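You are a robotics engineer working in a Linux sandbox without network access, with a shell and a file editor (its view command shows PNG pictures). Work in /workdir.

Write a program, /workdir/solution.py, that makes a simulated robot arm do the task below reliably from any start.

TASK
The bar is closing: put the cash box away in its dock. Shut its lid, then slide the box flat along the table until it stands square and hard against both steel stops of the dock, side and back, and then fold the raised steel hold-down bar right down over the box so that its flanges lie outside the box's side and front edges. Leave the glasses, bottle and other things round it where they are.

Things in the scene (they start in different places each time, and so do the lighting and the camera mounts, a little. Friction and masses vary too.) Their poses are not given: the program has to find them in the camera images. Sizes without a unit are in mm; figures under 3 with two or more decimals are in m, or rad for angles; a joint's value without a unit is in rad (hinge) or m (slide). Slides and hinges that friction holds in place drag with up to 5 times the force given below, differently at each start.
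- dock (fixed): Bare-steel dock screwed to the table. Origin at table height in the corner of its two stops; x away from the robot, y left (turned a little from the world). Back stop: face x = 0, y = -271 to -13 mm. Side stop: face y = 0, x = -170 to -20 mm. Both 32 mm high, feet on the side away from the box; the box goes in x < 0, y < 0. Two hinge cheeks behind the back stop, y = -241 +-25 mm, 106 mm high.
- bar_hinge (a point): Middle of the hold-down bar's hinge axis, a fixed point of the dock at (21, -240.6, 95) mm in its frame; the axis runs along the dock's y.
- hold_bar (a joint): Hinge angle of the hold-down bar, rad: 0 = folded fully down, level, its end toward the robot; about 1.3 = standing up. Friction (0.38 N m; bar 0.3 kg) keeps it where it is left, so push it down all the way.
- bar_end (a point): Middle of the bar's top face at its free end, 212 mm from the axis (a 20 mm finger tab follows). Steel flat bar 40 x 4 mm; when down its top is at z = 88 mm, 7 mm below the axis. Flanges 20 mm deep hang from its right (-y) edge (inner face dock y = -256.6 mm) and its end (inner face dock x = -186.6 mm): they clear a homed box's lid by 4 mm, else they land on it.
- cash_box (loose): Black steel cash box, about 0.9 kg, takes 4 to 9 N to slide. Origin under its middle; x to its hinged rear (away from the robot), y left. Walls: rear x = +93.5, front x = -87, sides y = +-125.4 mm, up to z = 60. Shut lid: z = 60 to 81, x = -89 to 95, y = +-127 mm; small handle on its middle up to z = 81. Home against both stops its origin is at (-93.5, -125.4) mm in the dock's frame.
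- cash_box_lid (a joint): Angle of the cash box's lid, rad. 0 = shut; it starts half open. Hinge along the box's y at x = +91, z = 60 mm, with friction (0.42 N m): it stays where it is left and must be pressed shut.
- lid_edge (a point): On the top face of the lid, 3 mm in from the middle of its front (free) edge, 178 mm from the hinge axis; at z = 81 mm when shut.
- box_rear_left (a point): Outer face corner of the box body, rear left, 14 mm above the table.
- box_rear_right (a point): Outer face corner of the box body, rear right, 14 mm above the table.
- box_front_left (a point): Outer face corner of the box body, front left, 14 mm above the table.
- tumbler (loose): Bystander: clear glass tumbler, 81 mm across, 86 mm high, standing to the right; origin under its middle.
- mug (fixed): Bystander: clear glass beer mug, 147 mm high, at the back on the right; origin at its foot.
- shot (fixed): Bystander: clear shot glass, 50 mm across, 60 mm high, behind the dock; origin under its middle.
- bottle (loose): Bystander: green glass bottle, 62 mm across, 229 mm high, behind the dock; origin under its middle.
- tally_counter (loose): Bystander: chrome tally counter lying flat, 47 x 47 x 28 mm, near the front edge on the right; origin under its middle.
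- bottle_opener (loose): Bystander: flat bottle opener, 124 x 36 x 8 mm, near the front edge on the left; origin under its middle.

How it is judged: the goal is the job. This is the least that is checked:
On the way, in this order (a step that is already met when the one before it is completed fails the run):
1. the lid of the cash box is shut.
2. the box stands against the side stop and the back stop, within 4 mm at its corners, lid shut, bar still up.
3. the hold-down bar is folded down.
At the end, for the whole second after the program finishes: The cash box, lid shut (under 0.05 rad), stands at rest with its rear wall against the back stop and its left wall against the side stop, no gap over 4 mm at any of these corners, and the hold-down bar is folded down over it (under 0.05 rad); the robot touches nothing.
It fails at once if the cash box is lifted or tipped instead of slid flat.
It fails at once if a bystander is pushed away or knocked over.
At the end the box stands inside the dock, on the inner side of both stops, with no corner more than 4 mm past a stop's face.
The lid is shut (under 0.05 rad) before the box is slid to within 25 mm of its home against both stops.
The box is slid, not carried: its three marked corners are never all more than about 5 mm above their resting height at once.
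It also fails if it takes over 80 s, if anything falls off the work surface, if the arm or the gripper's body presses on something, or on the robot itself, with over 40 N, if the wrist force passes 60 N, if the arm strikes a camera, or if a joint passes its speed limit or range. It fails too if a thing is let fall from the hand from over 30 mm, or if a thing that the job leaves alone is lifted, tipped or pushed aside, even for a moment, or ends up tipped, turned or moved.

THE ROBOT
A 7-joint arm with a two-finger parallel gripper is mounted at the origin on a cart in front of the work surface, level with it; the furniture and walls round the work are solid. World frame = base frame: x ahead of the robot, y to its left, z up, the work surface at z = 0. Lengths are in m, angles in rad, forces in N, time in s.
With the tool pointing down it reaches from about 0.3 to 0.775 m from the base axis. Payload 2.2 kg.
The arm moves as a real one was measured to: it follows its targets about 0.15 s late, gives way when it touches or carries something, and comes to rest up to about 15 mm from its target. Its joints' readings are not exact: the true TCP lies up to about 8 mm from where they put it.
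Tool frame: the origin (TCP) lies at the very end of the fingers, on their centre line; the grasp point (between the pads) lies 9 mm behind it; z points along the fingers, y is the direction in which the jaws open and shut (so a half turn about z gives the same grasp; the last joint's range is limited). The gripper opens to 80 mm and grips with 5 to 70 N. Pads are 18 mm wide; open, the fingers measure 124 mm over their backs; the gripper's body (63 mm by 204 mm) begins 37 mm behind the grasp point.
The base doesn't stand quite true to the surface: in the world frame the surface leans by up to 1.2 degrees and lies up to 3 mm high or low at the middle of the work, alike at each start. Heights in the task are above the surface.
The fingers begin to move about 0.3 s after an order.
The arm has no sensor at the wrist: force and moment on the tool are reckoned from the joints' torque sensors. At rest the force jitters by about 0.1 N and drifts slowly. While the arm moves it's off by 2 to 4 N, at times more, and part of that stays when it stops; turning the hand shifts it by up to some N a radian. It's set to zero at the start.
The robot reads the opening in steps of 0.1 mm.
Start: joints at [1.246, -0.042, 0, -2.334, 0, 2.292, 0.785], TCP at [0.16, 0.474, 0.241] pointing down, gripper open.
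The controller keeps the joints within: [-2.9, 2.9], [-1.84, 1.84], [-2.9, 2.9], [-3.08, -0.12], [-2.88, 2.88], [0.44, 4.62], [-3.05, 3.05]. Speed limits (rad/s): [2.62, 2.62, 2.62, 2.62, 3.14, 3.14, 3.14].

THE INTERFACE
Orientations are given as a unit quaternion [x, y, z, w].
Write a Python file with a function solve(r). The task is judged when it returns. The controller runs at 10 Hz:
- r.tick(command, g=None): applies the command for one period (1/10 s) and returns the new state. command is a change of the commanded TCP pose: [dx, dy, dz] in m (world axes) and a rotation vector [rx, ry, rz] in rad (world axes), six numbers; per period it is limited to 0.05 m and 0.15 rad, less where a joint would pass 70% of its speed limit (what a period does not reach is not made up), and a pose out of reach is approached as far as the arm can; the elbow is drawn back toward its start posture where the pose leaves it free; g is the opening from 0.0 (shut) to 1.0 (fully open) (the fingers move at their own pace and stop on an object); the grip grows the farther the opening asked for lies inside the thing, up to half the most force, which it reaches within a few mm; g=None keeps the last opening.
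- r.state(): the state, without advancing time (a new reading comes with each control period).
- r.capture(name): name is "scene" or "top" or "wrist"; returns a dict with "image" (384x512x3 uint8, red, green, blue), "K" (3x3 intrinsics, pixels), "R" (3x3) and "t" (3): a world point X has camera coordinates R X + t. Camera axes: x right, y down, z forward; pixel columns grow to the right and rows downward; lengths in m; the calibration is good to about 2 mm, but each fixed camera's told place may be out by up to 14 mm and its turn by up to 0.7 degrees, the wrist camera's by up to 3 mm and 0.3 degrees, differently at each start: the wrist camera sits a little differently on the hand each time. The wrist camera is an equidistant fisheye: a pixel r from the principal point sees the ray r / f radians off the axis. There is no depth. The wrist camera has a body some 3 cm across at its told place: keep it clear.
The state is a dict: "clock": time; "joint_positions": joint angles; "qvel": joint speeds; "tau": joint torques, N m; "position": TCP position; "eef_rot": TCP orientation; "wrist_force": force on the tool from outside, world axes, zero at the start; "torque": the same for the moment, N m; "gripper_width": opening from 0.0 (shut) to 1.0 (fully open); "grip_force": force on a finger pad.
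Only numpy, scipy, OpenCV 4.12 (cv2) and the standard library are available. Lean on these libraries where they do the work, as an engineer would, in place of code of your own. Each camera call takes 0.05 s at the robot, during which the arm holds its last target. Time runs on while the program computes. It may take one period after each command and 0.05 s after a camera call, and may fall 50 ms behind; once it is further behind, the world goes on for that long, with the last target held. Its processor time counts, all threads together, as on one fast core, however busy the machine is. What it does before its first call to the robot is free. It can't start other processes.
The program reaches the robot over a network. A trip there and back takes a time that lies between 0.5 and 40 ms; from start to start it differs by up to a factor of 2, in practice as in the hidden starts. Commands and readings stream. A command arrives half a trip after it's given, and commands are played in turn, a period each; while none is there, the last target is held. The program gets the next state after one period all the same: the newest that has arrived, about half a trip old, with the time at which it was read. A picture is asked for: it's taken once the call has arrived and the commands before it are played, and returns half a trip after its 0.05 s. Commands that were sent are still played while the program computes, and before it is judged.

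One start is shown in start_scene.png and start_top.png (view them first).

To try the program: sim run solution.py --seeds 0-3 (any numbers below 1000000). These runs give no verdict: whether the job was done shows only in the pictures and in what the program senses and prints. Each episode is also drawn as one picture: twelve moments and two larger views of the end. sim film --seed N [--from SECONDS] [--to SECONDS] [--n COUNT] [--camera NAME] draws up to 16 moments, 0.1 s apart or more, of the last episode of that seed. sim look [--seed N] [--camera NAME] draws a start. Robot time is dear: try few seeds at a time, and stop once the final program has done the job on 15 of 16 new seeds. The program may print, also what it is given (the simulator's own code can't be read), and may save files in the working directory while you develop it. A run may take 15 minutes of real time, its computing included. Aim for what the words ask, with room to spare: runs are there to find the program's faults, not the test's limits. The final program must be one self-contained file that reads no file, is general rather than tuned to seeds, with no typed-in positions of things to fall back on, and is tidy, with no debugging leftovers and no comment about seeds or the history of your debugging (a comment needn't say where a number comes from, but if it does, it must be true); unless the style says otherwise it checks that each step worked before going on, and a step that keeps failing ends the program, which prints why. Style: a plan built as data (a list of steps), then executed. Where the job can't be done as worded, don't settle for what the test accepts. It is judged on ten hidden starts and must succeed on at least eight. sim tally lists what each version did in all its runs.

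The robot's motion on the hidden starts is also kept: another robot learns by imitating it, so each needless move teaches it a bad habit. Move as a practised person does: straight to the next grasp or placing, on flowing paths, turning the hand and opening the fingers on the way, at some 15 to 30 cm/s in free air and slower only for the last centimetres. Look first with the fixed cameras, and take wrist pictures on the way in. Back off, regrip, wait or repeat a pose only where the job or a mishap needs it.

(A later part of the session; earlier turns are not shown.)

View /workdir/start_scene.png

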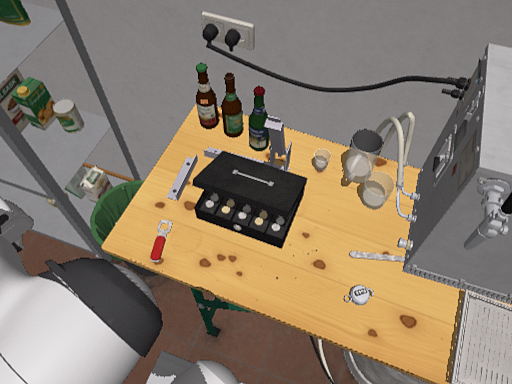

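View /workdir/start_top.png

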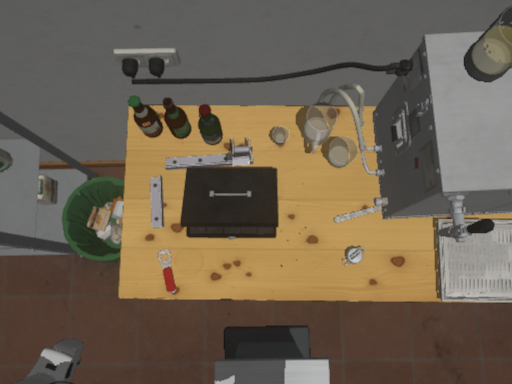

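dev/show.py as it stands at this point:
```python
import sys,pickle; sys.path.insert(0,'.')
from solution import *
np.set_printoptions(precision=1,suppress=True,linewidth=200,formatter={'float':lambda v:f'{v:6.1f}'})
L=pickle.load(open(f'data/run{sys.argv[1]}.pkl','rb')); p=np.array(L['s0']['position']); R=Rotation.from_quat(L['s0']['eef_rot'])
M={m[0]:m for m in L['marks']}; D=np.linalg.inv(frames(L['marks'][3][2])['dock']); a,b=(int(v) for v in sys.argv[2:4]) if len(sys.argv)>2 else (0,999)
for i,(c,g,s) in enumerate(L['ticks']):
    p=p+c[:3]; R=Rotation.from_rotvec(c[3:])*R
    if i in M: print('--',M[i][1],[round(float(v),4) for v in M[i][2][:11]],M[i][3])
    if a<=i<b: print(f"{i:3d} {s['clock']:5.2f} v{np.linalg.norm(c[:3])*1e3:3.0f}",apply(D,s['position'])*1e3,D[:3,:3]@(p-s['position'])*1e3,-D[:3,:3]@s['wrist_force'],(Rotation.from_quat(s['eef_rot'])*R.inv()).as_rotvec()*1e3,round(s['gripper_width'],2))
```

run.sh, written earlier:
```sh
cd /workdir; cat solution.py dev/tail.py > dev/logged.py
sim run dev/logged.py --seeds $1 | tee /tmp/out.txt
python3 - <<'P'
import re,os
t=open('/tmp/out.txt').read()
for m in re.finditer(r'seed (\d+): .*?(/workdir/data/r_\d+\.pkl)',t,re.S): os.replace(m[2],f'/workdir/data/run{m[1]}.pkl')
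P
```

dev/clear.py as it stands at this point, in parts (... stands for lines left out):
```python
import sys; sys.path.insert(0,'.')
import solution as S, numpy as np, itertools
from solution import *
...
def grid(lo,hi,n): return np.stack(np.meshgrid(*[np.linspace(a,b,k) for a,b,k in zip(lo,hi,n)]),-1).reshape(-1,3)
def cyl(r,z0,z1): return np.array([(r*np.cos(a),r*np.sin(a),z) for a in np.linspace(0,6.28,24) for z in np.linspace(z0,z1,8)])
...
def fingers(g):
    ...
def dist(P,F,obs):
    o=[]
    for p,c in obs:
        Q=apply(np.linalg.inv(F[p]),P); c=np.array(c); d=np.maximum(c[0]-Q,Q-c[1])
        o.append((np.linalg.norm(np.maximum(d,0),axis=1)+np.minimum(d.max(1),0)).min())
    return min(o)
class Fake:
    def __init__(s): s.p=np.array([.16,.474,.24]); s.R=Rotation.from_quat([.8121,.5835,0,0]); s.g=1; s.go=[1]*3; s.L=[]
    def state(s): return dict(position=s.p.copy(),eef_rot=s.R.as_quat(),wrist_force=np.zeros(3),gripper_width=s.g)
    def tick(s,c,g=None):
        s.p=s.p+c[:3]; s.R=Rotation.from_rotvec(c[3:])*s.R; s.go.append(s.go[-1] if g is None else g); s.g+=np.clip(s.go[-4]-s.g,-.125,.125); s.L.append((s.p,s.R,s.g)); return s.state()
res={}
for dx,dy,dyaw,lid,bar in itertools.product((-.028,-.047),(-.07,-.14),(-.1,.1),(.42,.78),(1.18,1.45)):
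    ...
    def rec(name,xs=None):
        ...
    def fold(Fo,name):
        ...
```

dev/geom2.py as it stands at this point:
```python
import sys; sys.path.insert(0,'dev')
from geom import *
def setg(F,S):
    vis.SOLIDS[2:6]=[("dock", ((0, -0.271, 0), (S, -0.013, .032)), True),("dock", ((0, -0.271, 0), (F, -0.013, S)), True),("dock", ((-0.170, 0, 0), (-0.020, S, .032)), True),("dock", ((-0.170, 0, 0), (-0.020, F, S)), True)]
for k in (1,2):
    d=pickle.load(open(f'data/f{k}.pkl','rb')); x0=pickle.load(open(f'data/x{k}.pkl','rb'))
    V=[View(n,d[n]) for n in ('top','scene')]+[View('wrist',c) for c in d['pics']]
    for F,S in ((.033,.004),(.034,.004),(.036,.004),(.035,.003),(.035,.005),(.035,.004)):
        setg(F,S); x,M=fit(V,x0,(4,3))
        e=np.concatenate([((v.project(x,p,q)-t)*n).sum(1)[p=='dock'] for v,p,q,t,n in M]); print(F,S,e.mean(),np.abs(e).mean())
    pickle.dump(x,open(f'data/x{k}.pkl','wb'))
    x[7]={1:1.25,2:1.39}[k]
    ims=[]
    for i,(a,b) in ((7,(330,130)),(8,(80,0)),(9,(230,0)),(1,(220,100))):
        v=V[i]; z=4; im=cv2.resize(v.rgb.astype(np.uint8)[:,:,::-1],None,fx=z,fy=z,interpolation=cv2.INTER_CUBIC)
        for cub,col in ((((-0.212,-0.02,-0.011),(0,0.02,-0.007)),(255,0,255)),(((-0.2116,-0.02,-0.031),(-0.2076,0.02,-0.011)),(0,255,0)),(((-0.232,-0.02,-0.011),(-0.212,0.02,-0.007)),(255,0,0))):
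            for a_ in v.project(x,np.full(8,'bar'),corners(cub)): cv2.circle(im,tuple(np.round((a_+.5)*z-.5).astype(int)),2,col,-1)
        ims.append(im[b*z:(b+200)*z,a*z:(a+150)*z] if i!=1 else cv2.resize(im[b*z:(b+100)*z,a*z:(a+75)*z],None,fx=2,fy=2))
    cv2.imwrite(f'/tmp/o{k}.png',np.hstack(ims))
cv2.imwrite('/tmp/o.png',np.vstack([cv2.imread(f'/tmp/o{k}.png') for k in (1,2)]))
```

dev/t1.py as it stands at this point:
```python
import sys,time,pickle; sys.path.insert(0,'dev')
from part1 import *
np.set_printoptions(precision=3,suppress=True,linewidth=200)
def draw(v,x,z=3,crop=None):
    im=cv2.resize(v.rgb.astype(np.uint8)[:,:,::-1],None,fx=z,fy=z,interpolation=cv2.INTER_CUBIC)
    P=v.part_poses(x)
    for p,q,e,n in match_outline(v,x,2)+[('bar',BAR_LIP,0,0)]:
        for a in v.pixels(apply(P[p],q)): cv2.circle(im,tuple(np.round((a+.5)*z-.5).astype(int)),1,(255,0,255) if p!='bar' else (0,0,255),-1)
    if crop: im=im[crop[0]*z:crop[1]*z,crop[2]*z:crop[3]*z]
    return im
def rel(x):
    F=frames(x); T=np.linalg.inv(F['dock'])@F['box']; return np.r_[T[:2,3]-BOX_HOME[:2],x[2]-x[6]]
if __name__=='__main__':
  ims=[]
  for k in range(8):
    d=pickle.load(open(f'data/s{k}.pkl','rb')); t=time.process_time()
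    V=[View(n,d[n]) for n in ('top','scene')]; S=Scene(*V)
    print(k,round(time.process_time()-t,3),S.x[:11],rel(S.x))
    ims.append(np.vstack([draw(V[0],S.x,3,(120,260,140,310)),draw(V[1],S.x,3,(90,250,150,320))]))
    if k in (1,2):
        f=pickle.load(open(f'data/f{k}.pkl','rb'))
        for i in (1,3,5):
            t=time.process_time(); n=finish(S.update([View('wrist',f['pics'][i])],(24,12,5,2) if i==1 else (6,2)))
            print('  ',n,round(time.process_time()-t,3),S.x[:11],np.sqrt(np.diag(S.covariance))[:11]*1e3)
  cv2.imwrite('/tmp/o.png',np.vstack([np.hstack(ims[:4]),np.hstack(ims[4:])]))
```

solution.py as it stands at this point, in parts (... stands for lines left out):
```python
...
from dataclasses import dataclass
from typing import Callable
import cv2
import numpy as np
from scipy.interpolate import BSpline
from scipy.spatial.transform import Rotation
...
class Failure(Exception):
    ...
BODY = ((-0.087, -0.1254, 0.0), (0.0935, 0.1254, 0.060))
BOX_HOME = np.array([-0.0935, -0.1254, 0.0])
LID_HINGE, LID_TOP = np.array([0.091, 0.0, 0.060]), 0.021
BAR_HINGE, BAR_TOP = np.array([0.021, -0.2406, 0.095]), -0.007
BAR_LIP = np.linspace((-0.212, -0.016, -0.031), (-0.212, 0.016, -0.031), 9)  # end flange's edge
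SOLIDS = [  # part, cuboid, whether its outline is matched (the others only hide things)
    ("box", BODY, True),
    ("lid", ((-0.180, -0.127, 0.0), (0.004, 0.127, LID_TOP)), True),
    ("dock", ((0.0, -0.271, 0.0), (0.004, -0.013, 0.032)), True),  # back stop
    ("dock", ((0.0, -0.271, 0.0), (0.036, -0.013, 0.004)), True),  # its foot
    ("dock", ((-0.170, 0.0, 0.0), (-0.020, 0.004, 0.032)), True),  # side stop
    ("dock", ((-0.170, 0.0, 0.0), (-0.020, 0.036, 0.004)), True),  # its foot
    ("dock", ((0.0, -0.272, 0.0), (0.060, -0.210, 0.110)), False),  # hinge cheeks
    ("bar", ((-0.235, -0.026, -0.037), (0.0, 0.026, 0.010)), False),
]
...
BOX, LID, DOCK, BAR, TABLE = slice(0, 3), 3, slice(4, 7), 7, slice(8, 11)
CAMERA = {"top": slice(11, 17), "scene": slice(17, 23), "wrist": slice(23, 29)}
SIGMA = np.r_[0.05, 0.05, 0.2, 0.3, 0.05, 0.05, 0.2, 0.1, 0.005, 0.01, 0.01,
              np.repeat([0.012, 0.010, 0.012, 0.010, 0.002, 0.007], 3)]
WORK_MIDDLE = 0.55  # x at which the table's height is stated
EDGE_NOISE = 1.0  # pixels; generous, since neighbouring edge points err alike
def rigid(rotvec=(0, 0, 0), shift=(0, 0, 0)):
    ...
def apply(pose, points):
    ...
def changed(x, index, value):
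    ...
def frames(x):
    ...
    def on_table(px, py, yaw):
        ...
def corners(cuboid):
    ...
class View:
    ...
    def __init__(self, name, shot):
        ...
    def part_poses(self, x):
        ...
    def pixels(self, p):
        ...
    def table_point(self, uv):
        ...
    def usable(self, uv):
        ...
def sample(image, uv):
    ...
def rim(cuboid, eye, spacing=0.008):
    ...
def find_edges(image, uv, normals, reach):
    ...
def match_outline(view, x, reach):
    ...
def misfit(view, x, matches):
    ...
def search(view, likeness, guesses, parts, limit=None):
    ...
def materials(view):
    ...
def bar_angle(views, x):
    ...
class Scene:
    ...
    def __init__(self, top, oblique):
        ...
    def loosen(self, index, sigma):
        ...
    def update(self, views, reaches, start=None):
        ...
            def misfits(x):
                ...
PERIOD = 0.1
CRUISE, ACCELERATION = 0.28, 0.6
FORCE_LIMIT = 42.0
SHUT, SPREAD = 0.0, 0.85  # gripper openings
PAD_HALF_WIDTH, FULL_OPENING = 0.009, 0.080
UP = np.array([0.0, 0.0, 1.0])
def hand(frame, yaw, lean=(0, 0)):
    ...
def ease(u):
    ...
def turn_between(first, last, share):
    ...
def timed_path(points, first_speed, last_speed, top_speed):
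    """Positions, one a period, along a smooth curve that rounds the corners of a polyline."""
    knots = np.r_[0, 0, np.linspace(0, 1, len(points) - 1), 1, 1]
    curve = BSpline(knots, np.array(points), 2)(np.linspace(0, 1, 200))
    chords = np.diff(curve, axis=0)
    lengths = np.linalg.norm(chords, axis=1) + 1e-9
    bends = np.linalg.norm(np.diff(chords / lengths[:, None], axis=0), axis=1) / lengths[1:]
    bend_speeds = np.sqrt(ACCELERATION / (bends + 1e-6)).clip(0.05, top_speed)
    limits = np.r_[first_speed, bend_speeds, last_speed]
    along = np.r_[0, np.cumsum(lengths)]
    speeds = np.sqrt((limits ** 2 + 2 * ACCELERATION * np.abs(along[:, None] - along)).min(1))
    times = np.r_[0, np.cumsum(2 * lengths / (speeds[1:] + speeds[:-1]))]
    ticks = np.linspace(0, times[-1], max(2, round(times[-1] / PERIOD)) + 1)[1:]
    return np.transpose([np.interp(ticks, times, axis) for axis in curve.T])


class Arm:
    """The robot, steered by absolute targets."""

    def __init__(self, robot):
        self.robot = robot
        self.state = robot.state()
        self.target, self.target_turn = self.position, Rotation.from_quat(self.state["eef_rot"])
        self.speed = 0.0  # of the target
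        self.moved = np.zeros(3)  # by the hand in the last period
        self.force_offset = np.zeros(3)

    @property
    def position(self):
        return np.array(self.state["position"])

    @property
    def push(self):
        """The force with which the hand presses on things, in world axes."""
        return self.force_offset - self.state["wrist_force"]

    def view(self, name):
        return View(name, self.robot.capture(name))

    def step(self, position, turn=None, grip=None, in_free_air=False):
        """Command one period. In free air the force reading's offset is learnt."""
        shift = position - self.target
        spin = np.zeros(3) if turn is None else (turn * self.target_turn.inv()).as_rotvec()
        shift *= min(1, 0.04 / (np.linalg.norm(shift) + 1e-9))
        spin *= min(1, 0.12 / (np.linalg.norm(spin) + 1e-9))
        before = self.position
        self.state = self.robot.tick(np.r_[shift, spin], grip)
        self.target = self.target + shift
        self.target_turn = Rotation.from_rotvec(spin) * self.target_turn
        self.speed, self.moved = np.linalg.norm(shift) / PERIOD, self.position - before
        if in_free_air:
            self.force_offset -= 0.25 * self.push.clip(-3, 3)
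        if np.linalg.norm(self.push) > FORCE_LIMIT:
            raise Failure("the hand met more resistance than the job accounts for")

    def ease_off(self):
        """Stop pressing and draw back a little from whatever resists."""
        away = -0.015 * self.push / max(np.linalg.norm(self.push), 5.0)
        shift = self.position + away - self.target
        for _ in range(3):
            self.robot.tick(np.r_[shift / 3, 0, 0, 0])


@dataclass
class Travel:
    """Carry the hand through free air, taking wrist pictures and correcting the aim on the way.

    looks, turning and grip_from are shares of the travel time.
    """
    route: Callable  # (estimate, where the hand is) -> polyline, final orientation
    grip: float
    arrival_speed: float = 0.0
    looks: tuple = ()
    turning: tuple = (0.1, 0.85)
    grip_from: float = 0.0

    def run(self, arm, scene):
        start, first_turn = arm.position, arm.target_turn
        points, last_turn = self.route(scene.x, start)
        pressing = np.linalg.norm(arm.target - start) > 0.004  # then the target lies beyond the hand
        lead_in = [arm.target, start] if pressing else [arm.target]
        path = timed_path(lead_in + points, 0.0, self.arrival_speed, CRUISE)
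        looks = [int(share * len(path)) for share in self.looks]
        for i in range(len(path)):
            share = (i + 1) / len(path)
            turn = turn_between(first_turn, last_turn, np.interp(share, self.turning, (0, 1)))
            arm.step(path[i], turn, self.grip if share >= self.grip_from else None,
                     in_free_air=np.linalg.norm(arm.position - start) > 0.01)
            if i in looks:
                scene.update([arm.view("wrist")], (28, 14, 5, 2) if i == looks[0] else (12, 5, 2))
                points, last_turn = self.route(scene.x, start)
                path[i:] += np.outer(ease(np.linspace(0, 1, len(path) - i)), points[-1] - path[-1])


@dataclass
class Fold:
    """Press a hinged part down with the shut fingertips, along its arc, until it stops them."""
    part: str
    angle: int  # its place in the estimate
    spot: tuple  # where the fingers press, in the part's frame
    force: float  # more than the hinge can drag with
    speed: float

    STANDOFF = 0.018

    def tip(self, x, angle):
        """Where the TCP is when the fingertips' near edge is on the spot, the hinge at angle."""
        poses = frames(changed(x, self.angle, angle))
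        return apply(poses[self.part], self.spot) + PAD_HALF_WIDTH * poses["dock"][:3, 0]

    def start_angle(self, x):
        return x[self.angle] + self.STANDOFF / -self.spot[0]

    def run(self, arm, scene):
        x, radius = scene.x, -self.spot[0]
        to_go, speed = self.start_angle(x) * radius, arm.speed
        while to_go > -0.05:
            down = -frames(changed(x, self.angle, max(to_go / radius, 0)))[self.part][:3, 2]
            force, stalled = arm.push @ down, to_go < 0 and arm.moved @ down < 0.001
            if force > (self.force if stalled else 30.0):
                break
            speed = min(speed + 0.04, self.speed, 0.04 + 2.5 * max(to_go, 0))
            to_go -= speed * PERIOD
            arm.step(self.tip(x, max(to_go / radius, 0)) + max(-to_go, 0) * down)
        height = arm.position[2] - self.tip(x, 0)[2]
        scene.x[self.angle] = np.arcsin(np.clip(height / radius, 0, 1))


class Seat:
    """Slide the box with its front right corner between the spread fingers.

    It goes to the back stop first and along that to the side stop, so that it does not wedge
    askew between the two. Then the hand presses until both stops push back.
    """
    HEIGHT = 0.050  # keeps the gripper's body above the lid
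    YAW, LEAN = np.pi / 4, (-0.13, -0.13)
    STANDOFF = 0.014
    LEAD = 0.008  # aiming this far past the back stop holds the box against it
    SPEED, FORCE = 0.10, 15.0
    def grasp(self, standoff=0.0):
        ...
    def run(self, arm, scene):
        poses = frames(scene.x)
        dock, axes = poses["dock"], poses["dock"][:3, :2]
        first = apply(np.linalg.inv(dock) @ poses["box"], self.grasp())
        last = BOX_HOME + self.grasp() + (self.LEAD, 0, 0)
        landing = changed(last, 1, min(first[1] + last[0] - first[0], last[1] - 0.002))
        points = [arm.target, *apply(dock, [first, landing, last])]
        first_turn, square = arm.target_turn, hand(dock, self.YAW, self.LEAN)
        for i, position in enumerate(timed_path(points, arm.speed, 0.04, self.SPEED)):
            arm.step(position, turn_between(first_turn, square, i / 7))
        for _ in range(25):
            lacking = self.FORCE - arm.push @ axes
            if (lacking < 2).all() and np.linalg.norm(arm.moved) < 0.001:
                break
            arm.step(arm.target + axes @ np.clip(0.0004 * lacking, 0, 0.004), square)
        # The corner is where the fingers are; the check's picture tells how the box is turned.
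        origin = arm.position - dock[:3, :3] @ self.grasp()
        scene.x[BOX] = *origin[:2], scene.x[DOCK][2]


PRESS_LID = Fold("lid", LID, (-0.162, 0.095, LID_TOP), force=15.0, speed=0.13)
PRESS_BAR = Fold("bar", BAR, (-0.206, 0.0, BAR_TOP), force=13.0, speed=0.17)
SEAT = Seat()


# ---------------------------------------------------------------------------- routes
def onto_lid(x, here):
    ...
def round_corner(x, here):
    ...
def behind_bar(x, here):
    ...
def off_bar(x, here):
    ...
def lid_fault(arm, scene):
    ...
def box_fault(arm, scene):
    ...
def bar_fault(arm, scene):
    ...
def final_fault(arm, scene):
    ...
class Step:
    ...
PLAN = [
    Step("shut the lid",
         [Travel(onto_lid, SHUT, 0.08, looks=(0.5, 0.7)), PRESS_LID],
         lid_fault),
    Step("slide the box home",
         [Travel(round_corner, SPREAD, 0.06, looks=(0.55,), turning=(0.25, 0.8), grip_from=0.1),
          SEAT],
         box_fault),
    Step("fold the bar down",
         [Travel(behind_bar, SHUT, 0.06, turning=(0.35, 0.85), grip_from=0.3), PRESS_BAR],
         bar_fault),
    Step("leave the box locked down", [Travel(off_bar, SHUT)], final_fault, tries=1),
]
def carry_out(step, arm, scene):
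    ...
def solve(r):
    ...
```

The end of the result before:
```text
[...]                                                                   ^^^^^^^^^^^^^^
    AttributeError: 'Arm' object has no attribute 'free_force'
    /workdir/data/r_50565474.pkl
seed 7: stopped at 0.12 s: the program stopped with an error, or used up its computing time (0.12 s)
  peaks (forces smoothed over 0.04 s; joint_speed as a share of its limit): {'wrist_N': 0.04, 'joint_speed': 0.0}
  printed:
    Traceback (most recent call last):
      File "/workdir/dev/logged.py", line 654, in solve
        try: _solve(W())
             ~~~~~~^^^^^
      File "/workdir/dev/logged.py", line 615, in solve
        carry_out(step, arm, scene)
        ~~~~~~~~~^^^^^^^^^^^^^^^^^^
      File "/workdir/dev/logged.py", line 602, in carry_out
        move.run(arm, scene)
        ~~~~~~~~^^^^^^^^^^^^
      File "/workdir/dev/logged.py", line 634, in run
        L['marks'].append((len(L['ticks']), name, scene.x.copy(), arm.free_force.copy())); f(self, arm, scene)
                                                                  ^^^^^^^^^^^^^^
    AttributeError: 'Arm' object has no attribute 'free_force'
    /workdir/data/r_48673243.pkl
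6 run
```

```bash
cd /workdir; sed -i 's/free_force/force_offset/' dev/tail.py; bash dev/run.sh 2; bash dev/run.sh 3-6
```

```text
seed 2: ran (15.17 s)
  peaks (forces smoothed over 0.04 s; joint_speed as a share of its limit): {'wrist_N': 25.42, 'joint_speed': 0.46}
  printed:
    lid_fault lid 0.013 bar 1.355 [ 47.9  25.9 105.2  89.3] [ 47.9  25.9 105.2  89.3] [  2.7   3.  -16.5] [459, 152, 159]
    box_fault lid 0.001 bar 1.355 [ 2.3  2.3 -3.8 -3.8] [0.6 0.8 1.1 1.2] [18.7 13.8 -6.7] [42, 141]
    bar_fault lid 0.001 bar 0.002 [0.6 0.8 1.1 1.2] [0.6 0.8 1.1 1.2] [  2.    1.3 -13.4] []
    final_fault lid 0.001 bar 0.002 [0.6 0.8 1.1 1.2] [0.8 0.8 1.1 1.1] [0.4 0.  0.2] [127]
    Done: the cash box is shut, home in its dock and under the bar.
    /workdir/data/r_57623383.pkl
seed 2 drawn, picture: /workdir/pics/film_18_2.png
1 run
seed 3: ran (15.76 s, 0.09 s of it while the program computed)
  peaks (forces smoothed over 0.04 s; joint_speed as a share of its limit): {'wrist_N': 25.23, 'joint_speed': 0.44}
  printed:
    lid_fault lid 0.006 bar 1.255 [ 53.3  36.6 135.3 123.3] [ 53.3  36.6 135.3 123.3] [  4.1  -0.1 -15.7] [490, 167, 178]
    box_fault lid 0.000 bar 1.255 [ 2.8  2.8 -0.8 -0.8] [0.6 0.9 1.3 1.5] [17.7 14.6 -4.2] [43, 127]
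    bar_fault lid 0.001 bar 0.000 [0.6 0.9 1.3 1.5] [0.6 0.9 1.3 1.5] [  1.8  -1.7 -16.4] []
    final_fault lid 0.001 bar 0.000 [0.6 0.9 1.3 1.5] [0.5 0.8 1.3 1.5] [-0.5 -0.3 -0.2] [126]
    Done: the cash box is shut, home in its dock and under the bar.
    /workdir/data/r_56327461.pkl
seed 4: ran (15.92 s, 0.15 s of it while the program computed)
  peaks (forces smoothed over 0.04 s; joint_speed as a share of its limit): {'wrist_N': 26.9, 'joint_speed': 0.48}
  printed:
    lid_fault lid 0.020 bar 1.340 [ 45.   28.8 141.3 129.6] [ 45.   28.8 141.3 129.6] [  4.2   1.3 -18.6] [488, 174, 179]
    box_fault lid -0.000 bar 1.340 [ 1.7  1.7 -0.  -0. ] [0.9 0.9 1.3 1.2] [17.6 13.8 -6.8] [44, 137]
    bar_fault lid -0.000 bar 0.008 [0.9 0.9 1.3 1.2] [0.9 0.9 1.3 1.2] [ -0.1  -0.  -14.9] []
    final_fault lid -0.000 bar 0.008 [0.9 0.9 1.3 1.2] [0.8 0.8 1.1 1.1] [-0.6 -0.5 -0.5] [127]
    Done: the cash box is shut, home in its dock and under the bar.
    /workdir/data/r_56689114.pkl
seed 5: ran (15.6 s, 0.09 s of it while the program computed)
  peaks (forces smoothed over 0.04 s; joint_speed as a share of its limit): {'wrist_N': 24.17, 'joint_speed': 0.52}
  printed:
    lid_fault lid 0.018 bar 1.415 [ 57.4  34.6 143.4 126.9] [ 57.4  34.6 143.4 126.9] [  5.2   2.1 -18.9] [492, 172, 195]
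    box_fault lid 0.001 bar 1.415 [3.5 3.5 0.6 0.6] [1.5 0.9 1.7 1.2] [16.7 12.4 -7.2] [43, 144]
    bar_fault lid 0.001 bar 0.006 [1.5 0.9 1.7 1.2] [1.5 0.9 1.7 1.2] [  0.2   2.  -13.2] []
    final_fault lid 0.001 bar 0.006 [1.5 0.9 1.7 1.2] [1.2 0.9 1.5 1.3] [ 0.4 -1.   0.4] [120]
    Done: the cash box is shut, home in its dock and under the bar.
    /workdir/data/r_55063382.pkl
seed 6: ran (15.57 s, 0.08 s of it while the program computed)
  peaks (forces smoothed over 0.04 s; joint_speed as a share of its limit): {'wrist_N': 24.84, 'joint_speed': 0.45}
  printed:
    lid_fault lid 0.000 bar 1.260 [ 35.   26.8 109.6 103.7] [ 35.   26.8 109.6 103.7] [  4.    0.9 -16.5] [471, 159, 165]
    box_fault lid 0.000 bar 1.260 [ 3.2  3.2 -0.3 -0.3] [0.4 0.9 0.8 1.2] [18.3 14.  -7.7] [42, 127]
    bar_fault lid 0.000 bar 0.000 [0.4 0.9 0.8 1.2] [0.4 0.9 0.8 1.2] [  3.1   0.3 -15. ] []
    final_fault lid 0.000 bar 0.000 [0.4 0.9 0.8 1.2] [0.5 0.8 0.8 1. ] [-0.4 -0.1 -0.3] [124]
    Done: the cash box is shut, home in its dock and under the bar.
    /workdir/data/r_50565474.pkl
seed 3 drawn, picture: /workdir/pics/film_22_3.png
seed 4 drawn, picture: /workdir/pics/film_22_4.png
seed 5 drawn, picture: /workdir/pics/film_22_5.png
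seed 6 drawn, picture: /workdir/pics/film_22_6.png
4 run
```

```bash
cd /workdir; cat > dev/ana.py <<'E'
import sys,pickle; sys.path.insert(0,'.')
src=open('dev/clear.py').read(); exec(src[:src.index('class Fake')])
np.set_printoptions(precision=1,suppress=True,linewidth=200)
ims=[]
for k in sys.argv[1:]:
    L=pickle.load(open(f'data/run{k}.pkl','rb')); M=L['marks']; T=L['ticks']; out=[]
    if len(M)!=7: print(k,'RETRY',len(M)); continue
    xs=[M[1][2],M[1][2],M[3][2],M[4][2],M[4][2]]
    for j,(nm,keys) in enumerate((('toLid',['bar','box']),('lid',['bar']),('toCorner',['bar','box']),('seat',['bar']),('toBar',['bar']))):
        F=frames(xs[j]); b={}
        for c,g,s in T[M[j][0]+(6 if j==2 else 0):M[j+1][0]]:
            R=Rotation.from_quat(s['eef_rot'])
            for hn,P in {**H,'fing':fingers(s['gripper_width'])}.items():
                for on in keys:
                    d=dist(R.apply(P)+s['position'],F,OB[on]); b[hn,on]=min(b.get((hn,on),9),d)
        out+=[f"{nm}:{a}-{o}={v*1e3:.0f}" for (a,o),v in b.items() if v<.03]
    D=np.linalg.inv(frames(M[4][2])['dock'])
    z=np.array([apply(D,s['position']) for c,g,s in T[M[3][0]+2:M[4][0]+4]])*1e3; fz=np.array([-s['wrist_force'][2] for c,g,s in T[M[3][0]:M[4][0]+4]])
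    hb=np.array([apply(D,s['position'])-BAR_HINGE for c,g,s in T[M[5][0]:M[6][0]]])*1e3
    print(k,' '.join(out)); print('   box shift',(M[3][2][:3]-M[2][2][:3])*1e3,'seat z',z[:,2].min().round(1),z[:,2].max().round(1),'fz',fz.min().round(1),fz.max().round(1),'bar r',np.hypot(hb[:,0]-9,hb[:,2]).min().round(),np.hypot(hb[:,0]-9,hb[:,2]).max().round(),'y',np.abs(hb[:,1]).max().round(),'ticks',np.diff([m[0] for m in M]+[len(T)]))
    row=[]
    for (i,n,c),x in zip(L['shots'][2:7],[M[1][2],M[1][2],M[3][2],M[4][2],L['x']]):
        v=View(n,c); im=c['image'][:,:,::-1].copy(); P=v.part_poses(x)
        for p,q,e,nn in match_outline(v,x,2):
            for a in v.pixels(apply(P[p],q)): cv2.circle(im,tuple(np.round(a).astype(int)),1,(255,0,255),-1)
        row.append(cv2.resize(im,None,fx=.75,fy=.75,interpolation=cv2.INTER_AREA))
    ims.append(np.hstack(row))
cv2.imwrite('/tmp/o.png',np.vstack(ims[:6]))
E
python3 dev/ana.py 2 3 4 5 6; python3 dev/show.py 4 20 85; sim film --seed 4 --from 5.5 --to 9.5 --n 12 --camera top
```

View /tmp/o.png

```text
2 toLid:fing-box=29 toCorner:body-box=27 toCorner:fing-box=16 toBar:fing-bar=16
   box shift [-3.5  2.2  6.4] seat z 49.8 51.9 fz -9.3 2.7 bar r 198.0 206.0 y 2.0 ticks [23 13 21 20 26 24  7]
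3 toLid:fing-box=26 toCorner:body-box=25 toCorner:fing-box=14 toBar:cam-bar=28 toBar:fing-bar=20
   box shift [-3.4  2.2 21.5] seat z 49.5 50.9 fz -4.3 3.9 bar r 197.0 207.0 y 2.0 ticks [24 15 21 22 26 24  7]
4 toLid:fing-box=25 toCorner:body-box=26 toCorner:fing-box=16 toBar:fing-bar=17
   box shift [-0.1  1.1  0. ] seat z 49.6 51.1 fz -9.3 3.0 bar r 198.0 206.0 y 2.0 ticks [24 16 21 22 26 24  7]
5 toCorner:body-box=27 toCorner:fing-box=16 toBar:fing-bar=13
   box shift [ 0.2 -0.1 -0.1] seat z 50.0 51.2 fz -9.2 3.0 bar r 199.0 205.0 y 2.0 ticks [23 13 21 22 26 25  7]
6 toLid:fing-box=26 toCorner:body-box=25 toCorner:fing-box=15 toBar:cam-bar=29 toBar:fing-bar=20
   box shift [-2.9  1.6 16.7] seat z 50.0 51.3 fz -9.7 1.6 bar r 197.0 208.0 y 2.0 ticks [24 16 21 19 26 24  7]
-- Travel [0.5496, 0.0644, -0.135, 0.7176, 0.6974, 0.3149, -0.0706, 1.34, -0.0033, -0.0061, 0.0063] [   0.0    0.0    0.0]
 20  2.48 v 23 [-170.2 -140.5  258.3] [  37.0  -14.8  -23.0] [  -1.7   -1.7   -1.2] [  14.8    1.0  -27.5] 0.01
 21  2.58 v 19 [-149.4 -157.0  246.7] [  26.1   -5.0  -26.3] [  -2.6   -1.1   -1.3] [   1.7   -1.8  -22.3] 0.01
 22  2.68 v 16 [-135.1 -166.8  230.8] [  16.5    1.6  -26.0] [  -0.7   -0.2   -1.3] [  -7.0   -0.8  -19.4] 0.01
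 23  2.78 v 11 [-127.1 -170.4  213.6] [   9.4    4.6  -19.4] [  -1.7   -0.5   -0.9] [ -12.9    1.8  -17.1] 0.01
-- Fold [0.5593, 0.0566, -0.1404, 0.7207, 0.7088, 0.3064, -0.0757, 1.34, 0.0002, -0.008, -0.0024] [   1.4    0.9    1.0]
 24  2.88 v 13 [-123.7 -170.3  198.1] [  -4.4    5.2  -11.9] [  -3.0   -1.3   -0.4] [ -17.4    4.4  -14.1] 0.01
 25  2.98 v 13 [-124.6 -168.2  187.2] [ -13.2    3.7   -9.7] [  -3.1    0.0    0.1] [ -20.8   10.6   -7.4] 0.01
 26  3.08 v 13 [-129.9 -165.7  180.0] [ -16.9    1.8  -12.0] [  -2.3    1.5   -3.7] [ -20.1   17.8    1.1] 0.01
 27  3.18 v 13 [-137.3 -165.0  172.1] [ -17.8    1.6  -14.3] [  -2.5    0.9   -4.0] [ -17.3   24.6    6.9] 0.01
 28  3.28 v 13 [-146.2 -164.4  161.8] [ -16.3    1.5  -14.9] [  -3.6    0.1   -3.0] [ -13.2   28.7    8.5] 0.01
 29  3.38 v 13 [-154.8 -163.7  151.1] [ -14.1    1.2  -15.5] [  -5.8   -0.6   -1.8] [ -10.2   27.4    9.3] 0.01
 30  3.48 v 13 [-163.2 -162.6  141.2] [ -11.3    0.5  -17.5] [  -6.1   -1.1   -1.4] [  -7.2   25.0   10.0] 0.01
 31  3.58 v 13 [-170.8 -161.9  131.6] [  -8.2    0.1  -20.2] [  -4.6   -0.8   -2.0] [  -5.0   23.4   10.3] 0.01
 32  3.68 v 12 [-177.0 -161.6  121.0] [  -5.4    0.1  -20.9] [  -4.3   -1.9   -1.3] [  -3.5   22.0   10.5] 0.01
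 33  3.78 v  9 [-181.5 -161.5  109.5] [  -2.7    0.1  -18.0] [  -3.5   -2.8   -2.1] [  -2.9   21.0   10.5] 0.01
 34  3.88 v  7 [-184.3 -161.4   98.7] [  -1.0    0.0  -13.7] [  -2.9   -2.0   -1.0] [  -3.0   20.2   10.5] 0.01
 35  3.98 v  5 [-185.8 -161.3   90.1] [  -0.1   -0.1  -10.1] [  -2.7   -1.9   -1.8] [  -3.8   20.2   10.4] 0.01
 36  4.08 v  4 [-186.4 -161.1   84.5] [   0.6   -0.2   -8.4] [   5.7    1.2  -25.6] [  -4.5   19.8   10.6] 0.01
 37  4.18 v  4 [-186.3 -161.1   84.8] [   0.5   -0.2  -12.7] [   1.0    0.1  -11.6] [  -4.7   19.0   10.9] 0.01
 38  4.28 v  4 [-186.4 -161.1   84.6] [   0.5   -0.2  -16.6] [   1.2    0.4  -14.9] [  -4.8   18.8   10.7] 0.01
 39  4.38 v  4 [-186.4 -161.2   84.4] [   0.6   -0.2  -20.4] [   2.8    0.8  -19.7] [  -4.6   18.2   10.6] 0.01
-- Travel [0.5593, 0.0566, -0.1404, 0.0, 0.7088, 0.3064, -0.0757, 1.34, 0.0002, -0.008, -0.0024] [   1.4    0.9    1.0]
 40  4.48 v  3 [-186.4 -161.2   84.3] [   0.5   -0.2  -17.3] [   4.2    1.3  -24.0] [  -4.5   17.5   10.8] 0.01
 41  4.58 v  9 [-186.4 -161.1   84.3] [   0.3   -0.2   -8.4] [   3.9    1.2  -21.9] [  -4.7   17.2   11.1] 0.01
 42  4.68 v 14 [-186.3 -161.0   84.7] [  -0.1   -0.2    5.6] [   2.6    1.2  -12.8] [  -4.2   16.6   11.3] 0.01
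 43  4.78 v 12 [-186.0 -160.9   85.5] [  -0.4   -0.4   16.6] [  -1.9   -0.3   -1.1] [  -3.0   15.5   11.1] 0.01
 44  4.88 v  7 [-184.6 -159.9   89.1] [  -2.2   -3.1   19.8] [  -1.9   -0.7    0.4] [   1.2    9.9   11.2] 0.01
 45  4.98 v 11 [-181.3 -158.3   97.4] [  -7.2  -13.3   17.2] [  -1.7   -1.5   -0.1] [   4.0   -1.8   21.9] 0.07
 46  5.08 v 17 [-179.8 -161.2  105.6] [ -12.2  -26.0   13.4] [  -2.1   -3.8    0.3] [ -12.0   -2.7   57.3] 0.19
 47  5.18 v 23 [-181.1 -172.3  110.7] [ -15.5  -36.7   11.3] [  -2.5   -3.4   -0.7] [ -39.1    5.6  106.0] 0.31
 48  5.28 v 27 [-184.7 -194.2  113.7] [ -17.8  -41.5   10.2] [  -2.2   -1.9   -2.1] [ -75.3   23.9  155.3] 0.44
 49  5.38 v 28 [-189.7 -222.7  116.1] [ -18.6  -40.2    8.6] [  -1.2   -2.9   -0.2] [-102.1   43.8  186.9] 0.56
 50  5.48 v 28 [-195.6 -252.4  117.8] [ -18.7  -37.7    6.8] [  -2.6   -1.5   -0.0] [-111.9   51.7  199.8] 0.69
 51  5.58 v 28 [-203.0 -281.0  118.4] [ -17.2  -36.3    5.0] [  -2.4   -2.0    0.8] [-112.0   54.2  197.8] 0.81
 52  5.74 v 28 [-214.8 -321.0  118.1] [ -11.2  -23.1    2.0] [  -1.4    0.9   -0.2] [ -85.7   47.5  152.7] 0.85
 53  5.84 v 23 [-220.2 -336.1  117.7] [ -10.6  -29.9   -3.5] [  -1.8   -2.6   -0.8] [ -85.5   47.2  162.9] 0.85
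 54  5.94 v 17 [-226.0 -355.2  114.3] [  -8.1  -25.6   -8.2] [   0.2   -1.7   -0.4] [ -70.4   44.0  144.9] 0.85
 55  6.04 v 12 [-232.5 -376.3  109.3] [  -3.4  -11.9  -12.8] [  -1.4   -2.3    1.4] [ -47.8   37.1  107.1] 0.85
 56  6.14 v 12 [-237.8 -389.2  104.0] [   1.5   -0.5  -18.9] [  -1.0    0.2    0.8] [ -18.1   26.8   56.2] 0.85
 57  6.24 v 16 [-240.4 -391.9   96.6] [   5.6    3.8  -27.4] [  -1.5   -1.2   -1.9] [   3.4   18.7   20.9] 0.85
 58  6.34 v 13 [-242.5 -388.6   85.2] [  12.2    4.6  -27.8] [  -0.4    0.3   -1.2] [  11.0   14.6    6.3] 0.85
 59  6.44 v 11 [-242.0 -383.5   71.7] [  18.5    5.8  -20.4] [   0.9   -1.6   -0.1] [   9.7   14.6    3.1] 0.85
 60  6.54 v  9 [-236.4 -378.2   60.1] [  19.5    6.3  -10.1] [   0.2   -1.8   -0.1] [   6.3   16.3    2.9] 0.85
-- Seat [0.5592, 0.0577, -0.1404, -0.0004, 0.7088, 0.3066, -0.0759, 1.34, -0.0, -0.0084, -0.0017] [   0.5    1.2    0.3]
 61  6.64 v 10 [-227.6 -372.9   52.9] [  18.1    7.8   -2.9] [  -0.7   -0.4    0.4] [   4.1   15.4   11.7] 0.85
 62  6.74 v 10 [-218.4 -367.6   50.6] [  16.3    9.5   -0.6] [  -2.1   -1.3    0.2] [   5.6   10.0   15.6] 0.85
 63  6.84 v 10 [-210.0 -362.4   51.2] [  15.2   11.4   -1.2] [  -1.4   -0.9    1.0] [   7.6    2.8    6.1] 0.85
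 64  6.94 v 10 [-204.2 -358.0   51.1] [  16.6   14.3   -1.1] [  -0.2    0.9    1.8] [   6.0    0.9   -4.5] 0.85
 65  7.04 v 10 [-197.5 -352.2   51.1] [  17.1   15.6   -1.1] [   1.1    0.7    2.2] [   3.2   -1.7  -11.3] 0.85
 66  7.14 v 10 [-189.9 -344.7   50.9] [  15.9   16.0   -0.9] [  -0.8    0.3    2.3] [   0.3   -5.5  -13.0] 0.85
 67  7.24 v 10 [-182.2 -336.9   50.7] [  13.3   17.0   -0.7] [  -0.6   -0.2    1.8] [  -2.6  -10.0  -10.2] 0.85
 68  7.34 v 10 [-175.5 -328.8   50.4] [  10.5   18.3   -0.4] [  -1.0   -1.0    2.0] [  -4.9  -13.8   -3.3] 0.85
 69  7.44 v 10 [-170.2 -320.3   50.3] [   8.2   19.5   -0.3] [   0.1    0.6    2.3] [  -6.0  -16.5    3.7] 0.85
 70  7.54 v 10 [-166.3 -310.9   50.2] [   6.6   20.0   -0.2] [  -0.1    0.6    3.0] [  -6.0  -17.7    7.2] 0.85
 71  7.64 v 10 [-164.7 -301.6   50.0] [   6.8   20.7   -0.0] [   5.8    2.6   -1.3] [  -5.4  -15.9    7.0] 0.85
 72  7.74 v 10 [-165.1 -293.2   50.1] [   8.5   22.4   -0.1] [   3.3    2.0    2.2] [  -5.3  -12.7    5.4] 0.85
 73  7.84 v 10 [-164.9 -283.0   50.1] [   9.2   22.4   -0.1] [   2.8    1.3    1.3] [  -4.0  -10.1    5.7] 0.85
 74  7.94 v 10 [-164.7 -272.7   50.0] [   9.6   22.2   -0.0] [   5.4    1.4   -1.0] [  -3.2   -8.2    6.1] 0.85
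 75  8.04 v 10 [-164.8 -262.9   50.1] [   9.9   22.6   -0.1] [   5.2    1.1    0.5] [  -3.0   -6.8    6.4] 0.85
 76  8.14 v  7 [-164.9 -253.0   50.1] [  10.0   19.8   -0.1] [   5.5    2.3    0.2] [  -2.5   -5.6    6.6] 0.85
 77  8.24 v  5 [-164.8 -243.6   50.1] [  13.6   14.5   -0.1] [   5.2    0.3   -0.5] [  -2.0   -5.0    7.1] 0.85
 78  8.34 v  5 [-164.6 -237.3   50.0] [  17.2   12.2    0.0] [  10.1    2.0   -3.1] [  -2.3   -3.6    7.6] 0.85
 79  8.44 v  4 [-164.5 -234.9   50.0] [  18.8   13.8   -0.0] [  12.4    3.0   -3.2] [  -2.7    1.6    8.7] 0.85
 80  8.54 v  4 [-164.4 -233.5   49.9] [  19.7   16.4    0.1] [  13.5    4.3   -3.4] [  -3.5    7.5   10.2] 0.85
 81  8.64 v  4 [-164.5 -233.2   50.0] [  20.1   19.8    0.0] [  14.9   11.4   -5.9] [  -5.7    9.5    9.6] 0.85
 82  8.74 v  1 [-164.5 -233.1   49.9] [  20.2   20.7    0.1] [  16.1   13.9   -7.0] [  -8.2   10.7    8.8] 0.85
-- Travel [0.6051, 0.1877, -0.0761, -0.0003, 0.7088, 0.3068, -0.0758, 1.34, 0.0, -0.0082, -0.0013] [   0.5    1.2    0.3]
 83  8.91 v  3 [-164.5 -233.1   49.9] [  18.0   18.5    0.1] [  16.6   15.0   -9.2] [ -11.2   11.8    8.2] 0.85
 84  9.01 v  9 [-164.5 -233.2   49.9] [  11.6   12.2    0.4] [  16.5   13.2   -9.1] [ -11.9   12.1    8.6] 0.85
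-- Fold [0.6051, 0.1877, -0.0761, -0.0003, 0.7088, 0.3068, -0.0758, 1.34, 0.0, -0.0082, -0.0013] [   1.4    4.1    0.5]
-- Travel [0.6051, 0.1877, -0.0761, -0.0003, 0.7088, 0.3068, -0.0758, 0.0085, 0.0, -0.0082, -0.0013] [   1.4    4.1    0.5]
picture: /workdir/pics/part_0_4.png
```

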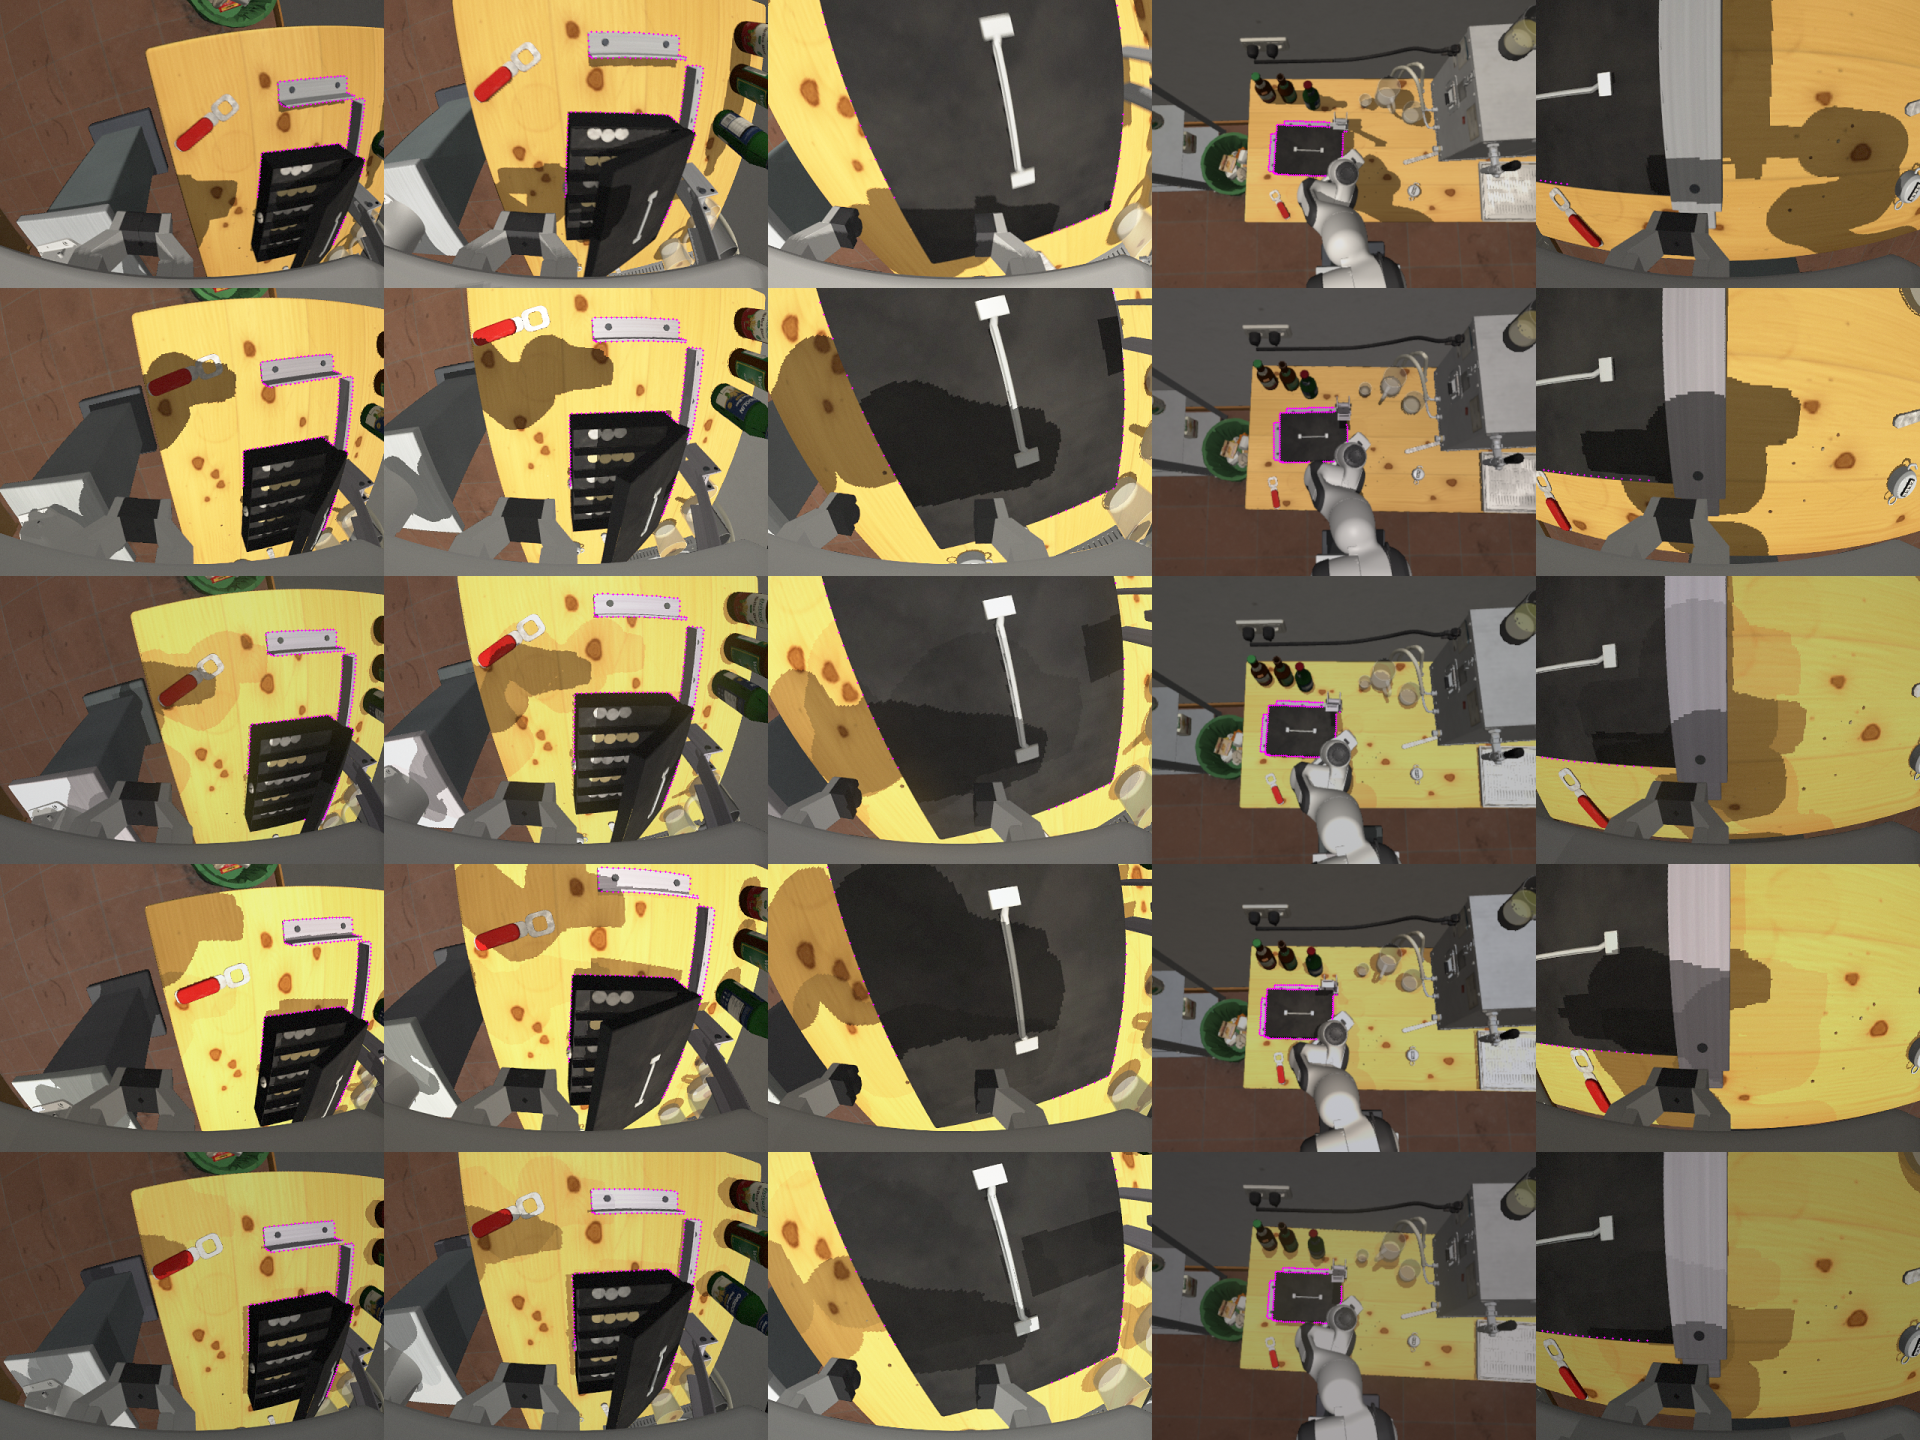

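```bash
cd /workdir; python3 - <<'E'
s=open('solution.py').read()
s=s.replace("0.04 + 2.5 * max(to_go, 0))","0.03 + 2.2 * max(to_go, 0))")
s=s.replace('''    STANDOFF = 0.014
''','''    SINK = 0.003  # the fingers sink this far as they push, so that they cannot lift the box
    STANDOFF = 0.014
''')
s=s.replace('''        last = BOX_HOME + self.grasp() + (self.LEAD, 0, 0)''','''        last = BOX_HOME + self.grasp() + (self.LEAD, 0, -self.SINK)''')
s=s.replace("HEIGHT = 0.050","HEIGHT = 0.053")
s=s.replace('''PRESS_LID = Fold("lid", LID, (-0.162, 0.095, LID_TOP), force=15.0, speed=0.13)''','''# The hand leans as it presses the lid, which puts the fingertips' low corner 2 mm under the TCP.
PRESS_LID = Fold("lid", LID, (-0.162, 0.095, LID_TOP + 0.002), force=15.0, speed=0.13)''')
open('solution.py','w').write(s)
E
cat > dev/stress.py <<'E'
import sys,pickle; sys.path.insert(0,'.')
import solution as S
from solution import *
np.set_printoptions(precision=2,suppress=True,linewidth=200)
sc=[]; mm=cv2.minMaxLoc
rng=np.random.default_rng(0)
yy,xx=np.mgrid[:384,:512]
P={'dim':lambda i:i*.5,'bright':lambda i:i*1.4,'haze':lambda i:i*.85+35,'haze2':lambda i:i*.7+55,'blue':lambda i:i*(.85,1,1.25),'warm':lambda i:i*(1.15,1,.8),'warm2':lambda i:i*(1.2,1,.7),
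 'flare':lambda i:i+np.exp(-((xx-240)**2+(yy-190)**2)/2/80**2)[...,None]*(60,40,20),'noise':lambda i:i+rng.normal(0,7,i.shape),'blur':lambda i:cv2.GaussianBlur(i,(0,0),1.1),'grad':lambda i:i*np.clip(.5+xx/400,0,1.1)[...,None]}
for k in range(8):
    d=pickle.load(open(f'data/s{k}.pkl','rb')); x0=Scene(*[View(n,d[n]) for n in ('top','scene')]).x; o=[]
    for nm,f in P.items():
        try:
            x=Scene(*[View(n,{**d[n],'image':f(d[n]['image'].astype(float)).clip(0,255).astype(np.uint8)}) for n in ('top','scene')]).x
            e=np.abs(x-x0); o.append(f"{nm}:{e[[0,1,4,5]].max()*1e3:.0f}/{e[[2,3,6,7]].max():.2f}")
        except Failure as e: o.append(f"{nm}:FAIL({str(e)[4:9]}{str(e)[-14:-8]})")
    print(k,*o)
E
OMP_NUM_THREADS=1 python3 dev/stress.py
```

```bash
cd /workdir; cat > dev/inject.py <<'E'

# each contact move is cut short on its first try
def _cut(C):
    f = C.run; seen = set()
    def run(self, arm, scene):
        if id(self) in seen: return f(self, arm, scene)
        seen.add(id(self)); step = arm.step; D = frames(scene.x)['dock']
        def lim(p, *a, **k):
            q = apply(np.linalg.inv(D), p)
            if C is Fold: q[2] = max(q[2], 0.105)
            else: q[1] = min(q[1], -0.238); q[0] = min(q[0], -0.150)
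            step(apply(D, q), *a, **k)
        arm.step = lim; f(self, arm, scene); del arm.step
    C.run = run
_cut(Fold); _cut(Seat)
E
cat solution.py dev/inject.py dev/tail.py > dev/injected.py; sim run dev/injected.py --seeds 7
```

```text
0 dim:0/0.00 bright:2/0.00 haze:1/0.00 haze2:FAIL(box ihe top) blue:1/0.00 warm:FAIL(dock he top) warm2:FAIL(dock he top) flare:FAIL(box i scene) noise:1/0.00 blur:2/0.01 grad:0/0.00
1 dim:0/0.00 bright:2/0.00 haze:0/0.00 haze2:FAIL(box ihe top) blue:1/0.00 warm:FAIL(dock he top) warm2:FAIL(dock he top) flare:1/0.00 noise:0/0.00 blur:0/0.00 grad:0/0.00
2 dim:0/0.00 bright:1/0.00 haze:0/0.00 haze2:1/0.00 blue:1/0.01 warm:FAIL(dock he top) warm2:FAIL(dock he top) flare:1/0.00 noise:0/0.00 blur:0/0.00 grad:0/0.00
3 dim:0/0.00 bright:2/0.00 haze:0/0.00 haze2:0/0.00 blue:1/0.00 warm:FAIL(dock he top) warm2:FAIL(dock he top) flare:1/0.00 noise:0/0.00 blur:1/0.00 grad:0/0.00
4 dim:0/0.00 bright:2/0.00 haze:0/0.00 haze2:FAIL(box ihe top) blue:1/0.00 warm:FAIL(dock he top) warm2:FAIL(dock he top) flare:FAIL(box ihe top) noise:1/0.00 blur:1/0.01 grad:0/0.00
5 dim:0/0.00 bright:2/0.00 haze:0/0.00 haze2:FAIL(box ihe top) blue:1/0.01 warm:FAIL(dock he top) warm2:FAIL(dock he top) flare:FAIL(box ihe top) noise:0/0.00 blur:1/0.00 grad:0/0.00
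6 dim:0/0.00 bright:0/0.00 haze:FAIL(box ihe top) haze2:FAIL(box ihe top) blue:2/0.01 warm:FAIL(dock he top) warm2:FAIL(dock he top) flare:FAIL(box ihe top) noise:0/0.00 blur:1/0.01 grad:0/0.00
7 dim:0/0.00 bright:1/0.00 haze:0/0.00 haze2:FAIL(box ihe top) blue:2/0.00 warm:FAIL(dock he top) warm2:FAIL(dock he top) flare:FAIL(box i scene) noise:0/0.00 blur:1/0.00 grad:0/0.00
```

```text
seed 7: ran (26.58 s, 0.05 s of it while the program computed)
  peaks (forces smoothed over 0.04 s; joint_speed as a share of its limit): {'wrist_N': 23.38, 'joint_speed': 0.47}
  printed:
    lid_fault lid 0.143 bar 1.315 [33.3 49.7 74.4 86.1] [33.3 49.7 74.4 86.1] [-0.4  1.4 -4.4] [453, 178, 170]
    Try 1 to shut the lid: the lid stopped 0.14 rad open.
    lid_fault lid 0.000 bar 1.315 [33.7 57.6 70.2 87.4] [33.7 57.6 70.2 87.4] [  2.6   1.1 -16.1] [144, 147]
    box_fault lid 0.000 bar 1.315 [-0.2 -0.2  5.6  5.6] [0.8 5.4 3.6 7. ] [10.8  3.3 -6.7] [48, 140]
    Try 1 to slide the box home: the box's corners stand [0.8 5.4 3.6 7. ] mm off the stops.
    box_fault lid -0.000 bar 1.315 [1.1 1.1 2.  2. ] [1.4 0.9 1.3 0.9] [ 15.7  12.7 -10.9] [11, 145]
    bar_fault lid -0.000 bar 0.092 [1.4 0.9 1.3 0.9] [1.4 0.9 1.3 0.9] [-1.3 -1.2 -3.6] []
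    Try 1 to fold the bar down: the bar stopped 0.09 rad short of level.
    bar_fault lid -0.000 bar 0.000 [1.4 0.9 1.3 0.9] [1.4 0.9 1.3 0.9] [  7.    2.6 -15.5] []
    final_fault lid -0.000 bar 0.000 [1.4 0.9 1.3 0.9] [1.2 0.9 1.1 0.9] [ 0.2 -0.4 -0.1] [124]
    Done: the cash box is shut, home in its dock and under the bar.
    /workdir/data/r_48673243.pkl
seed 7 drawn, picture: /workdir/pics/film_23_7.png
1 run
```

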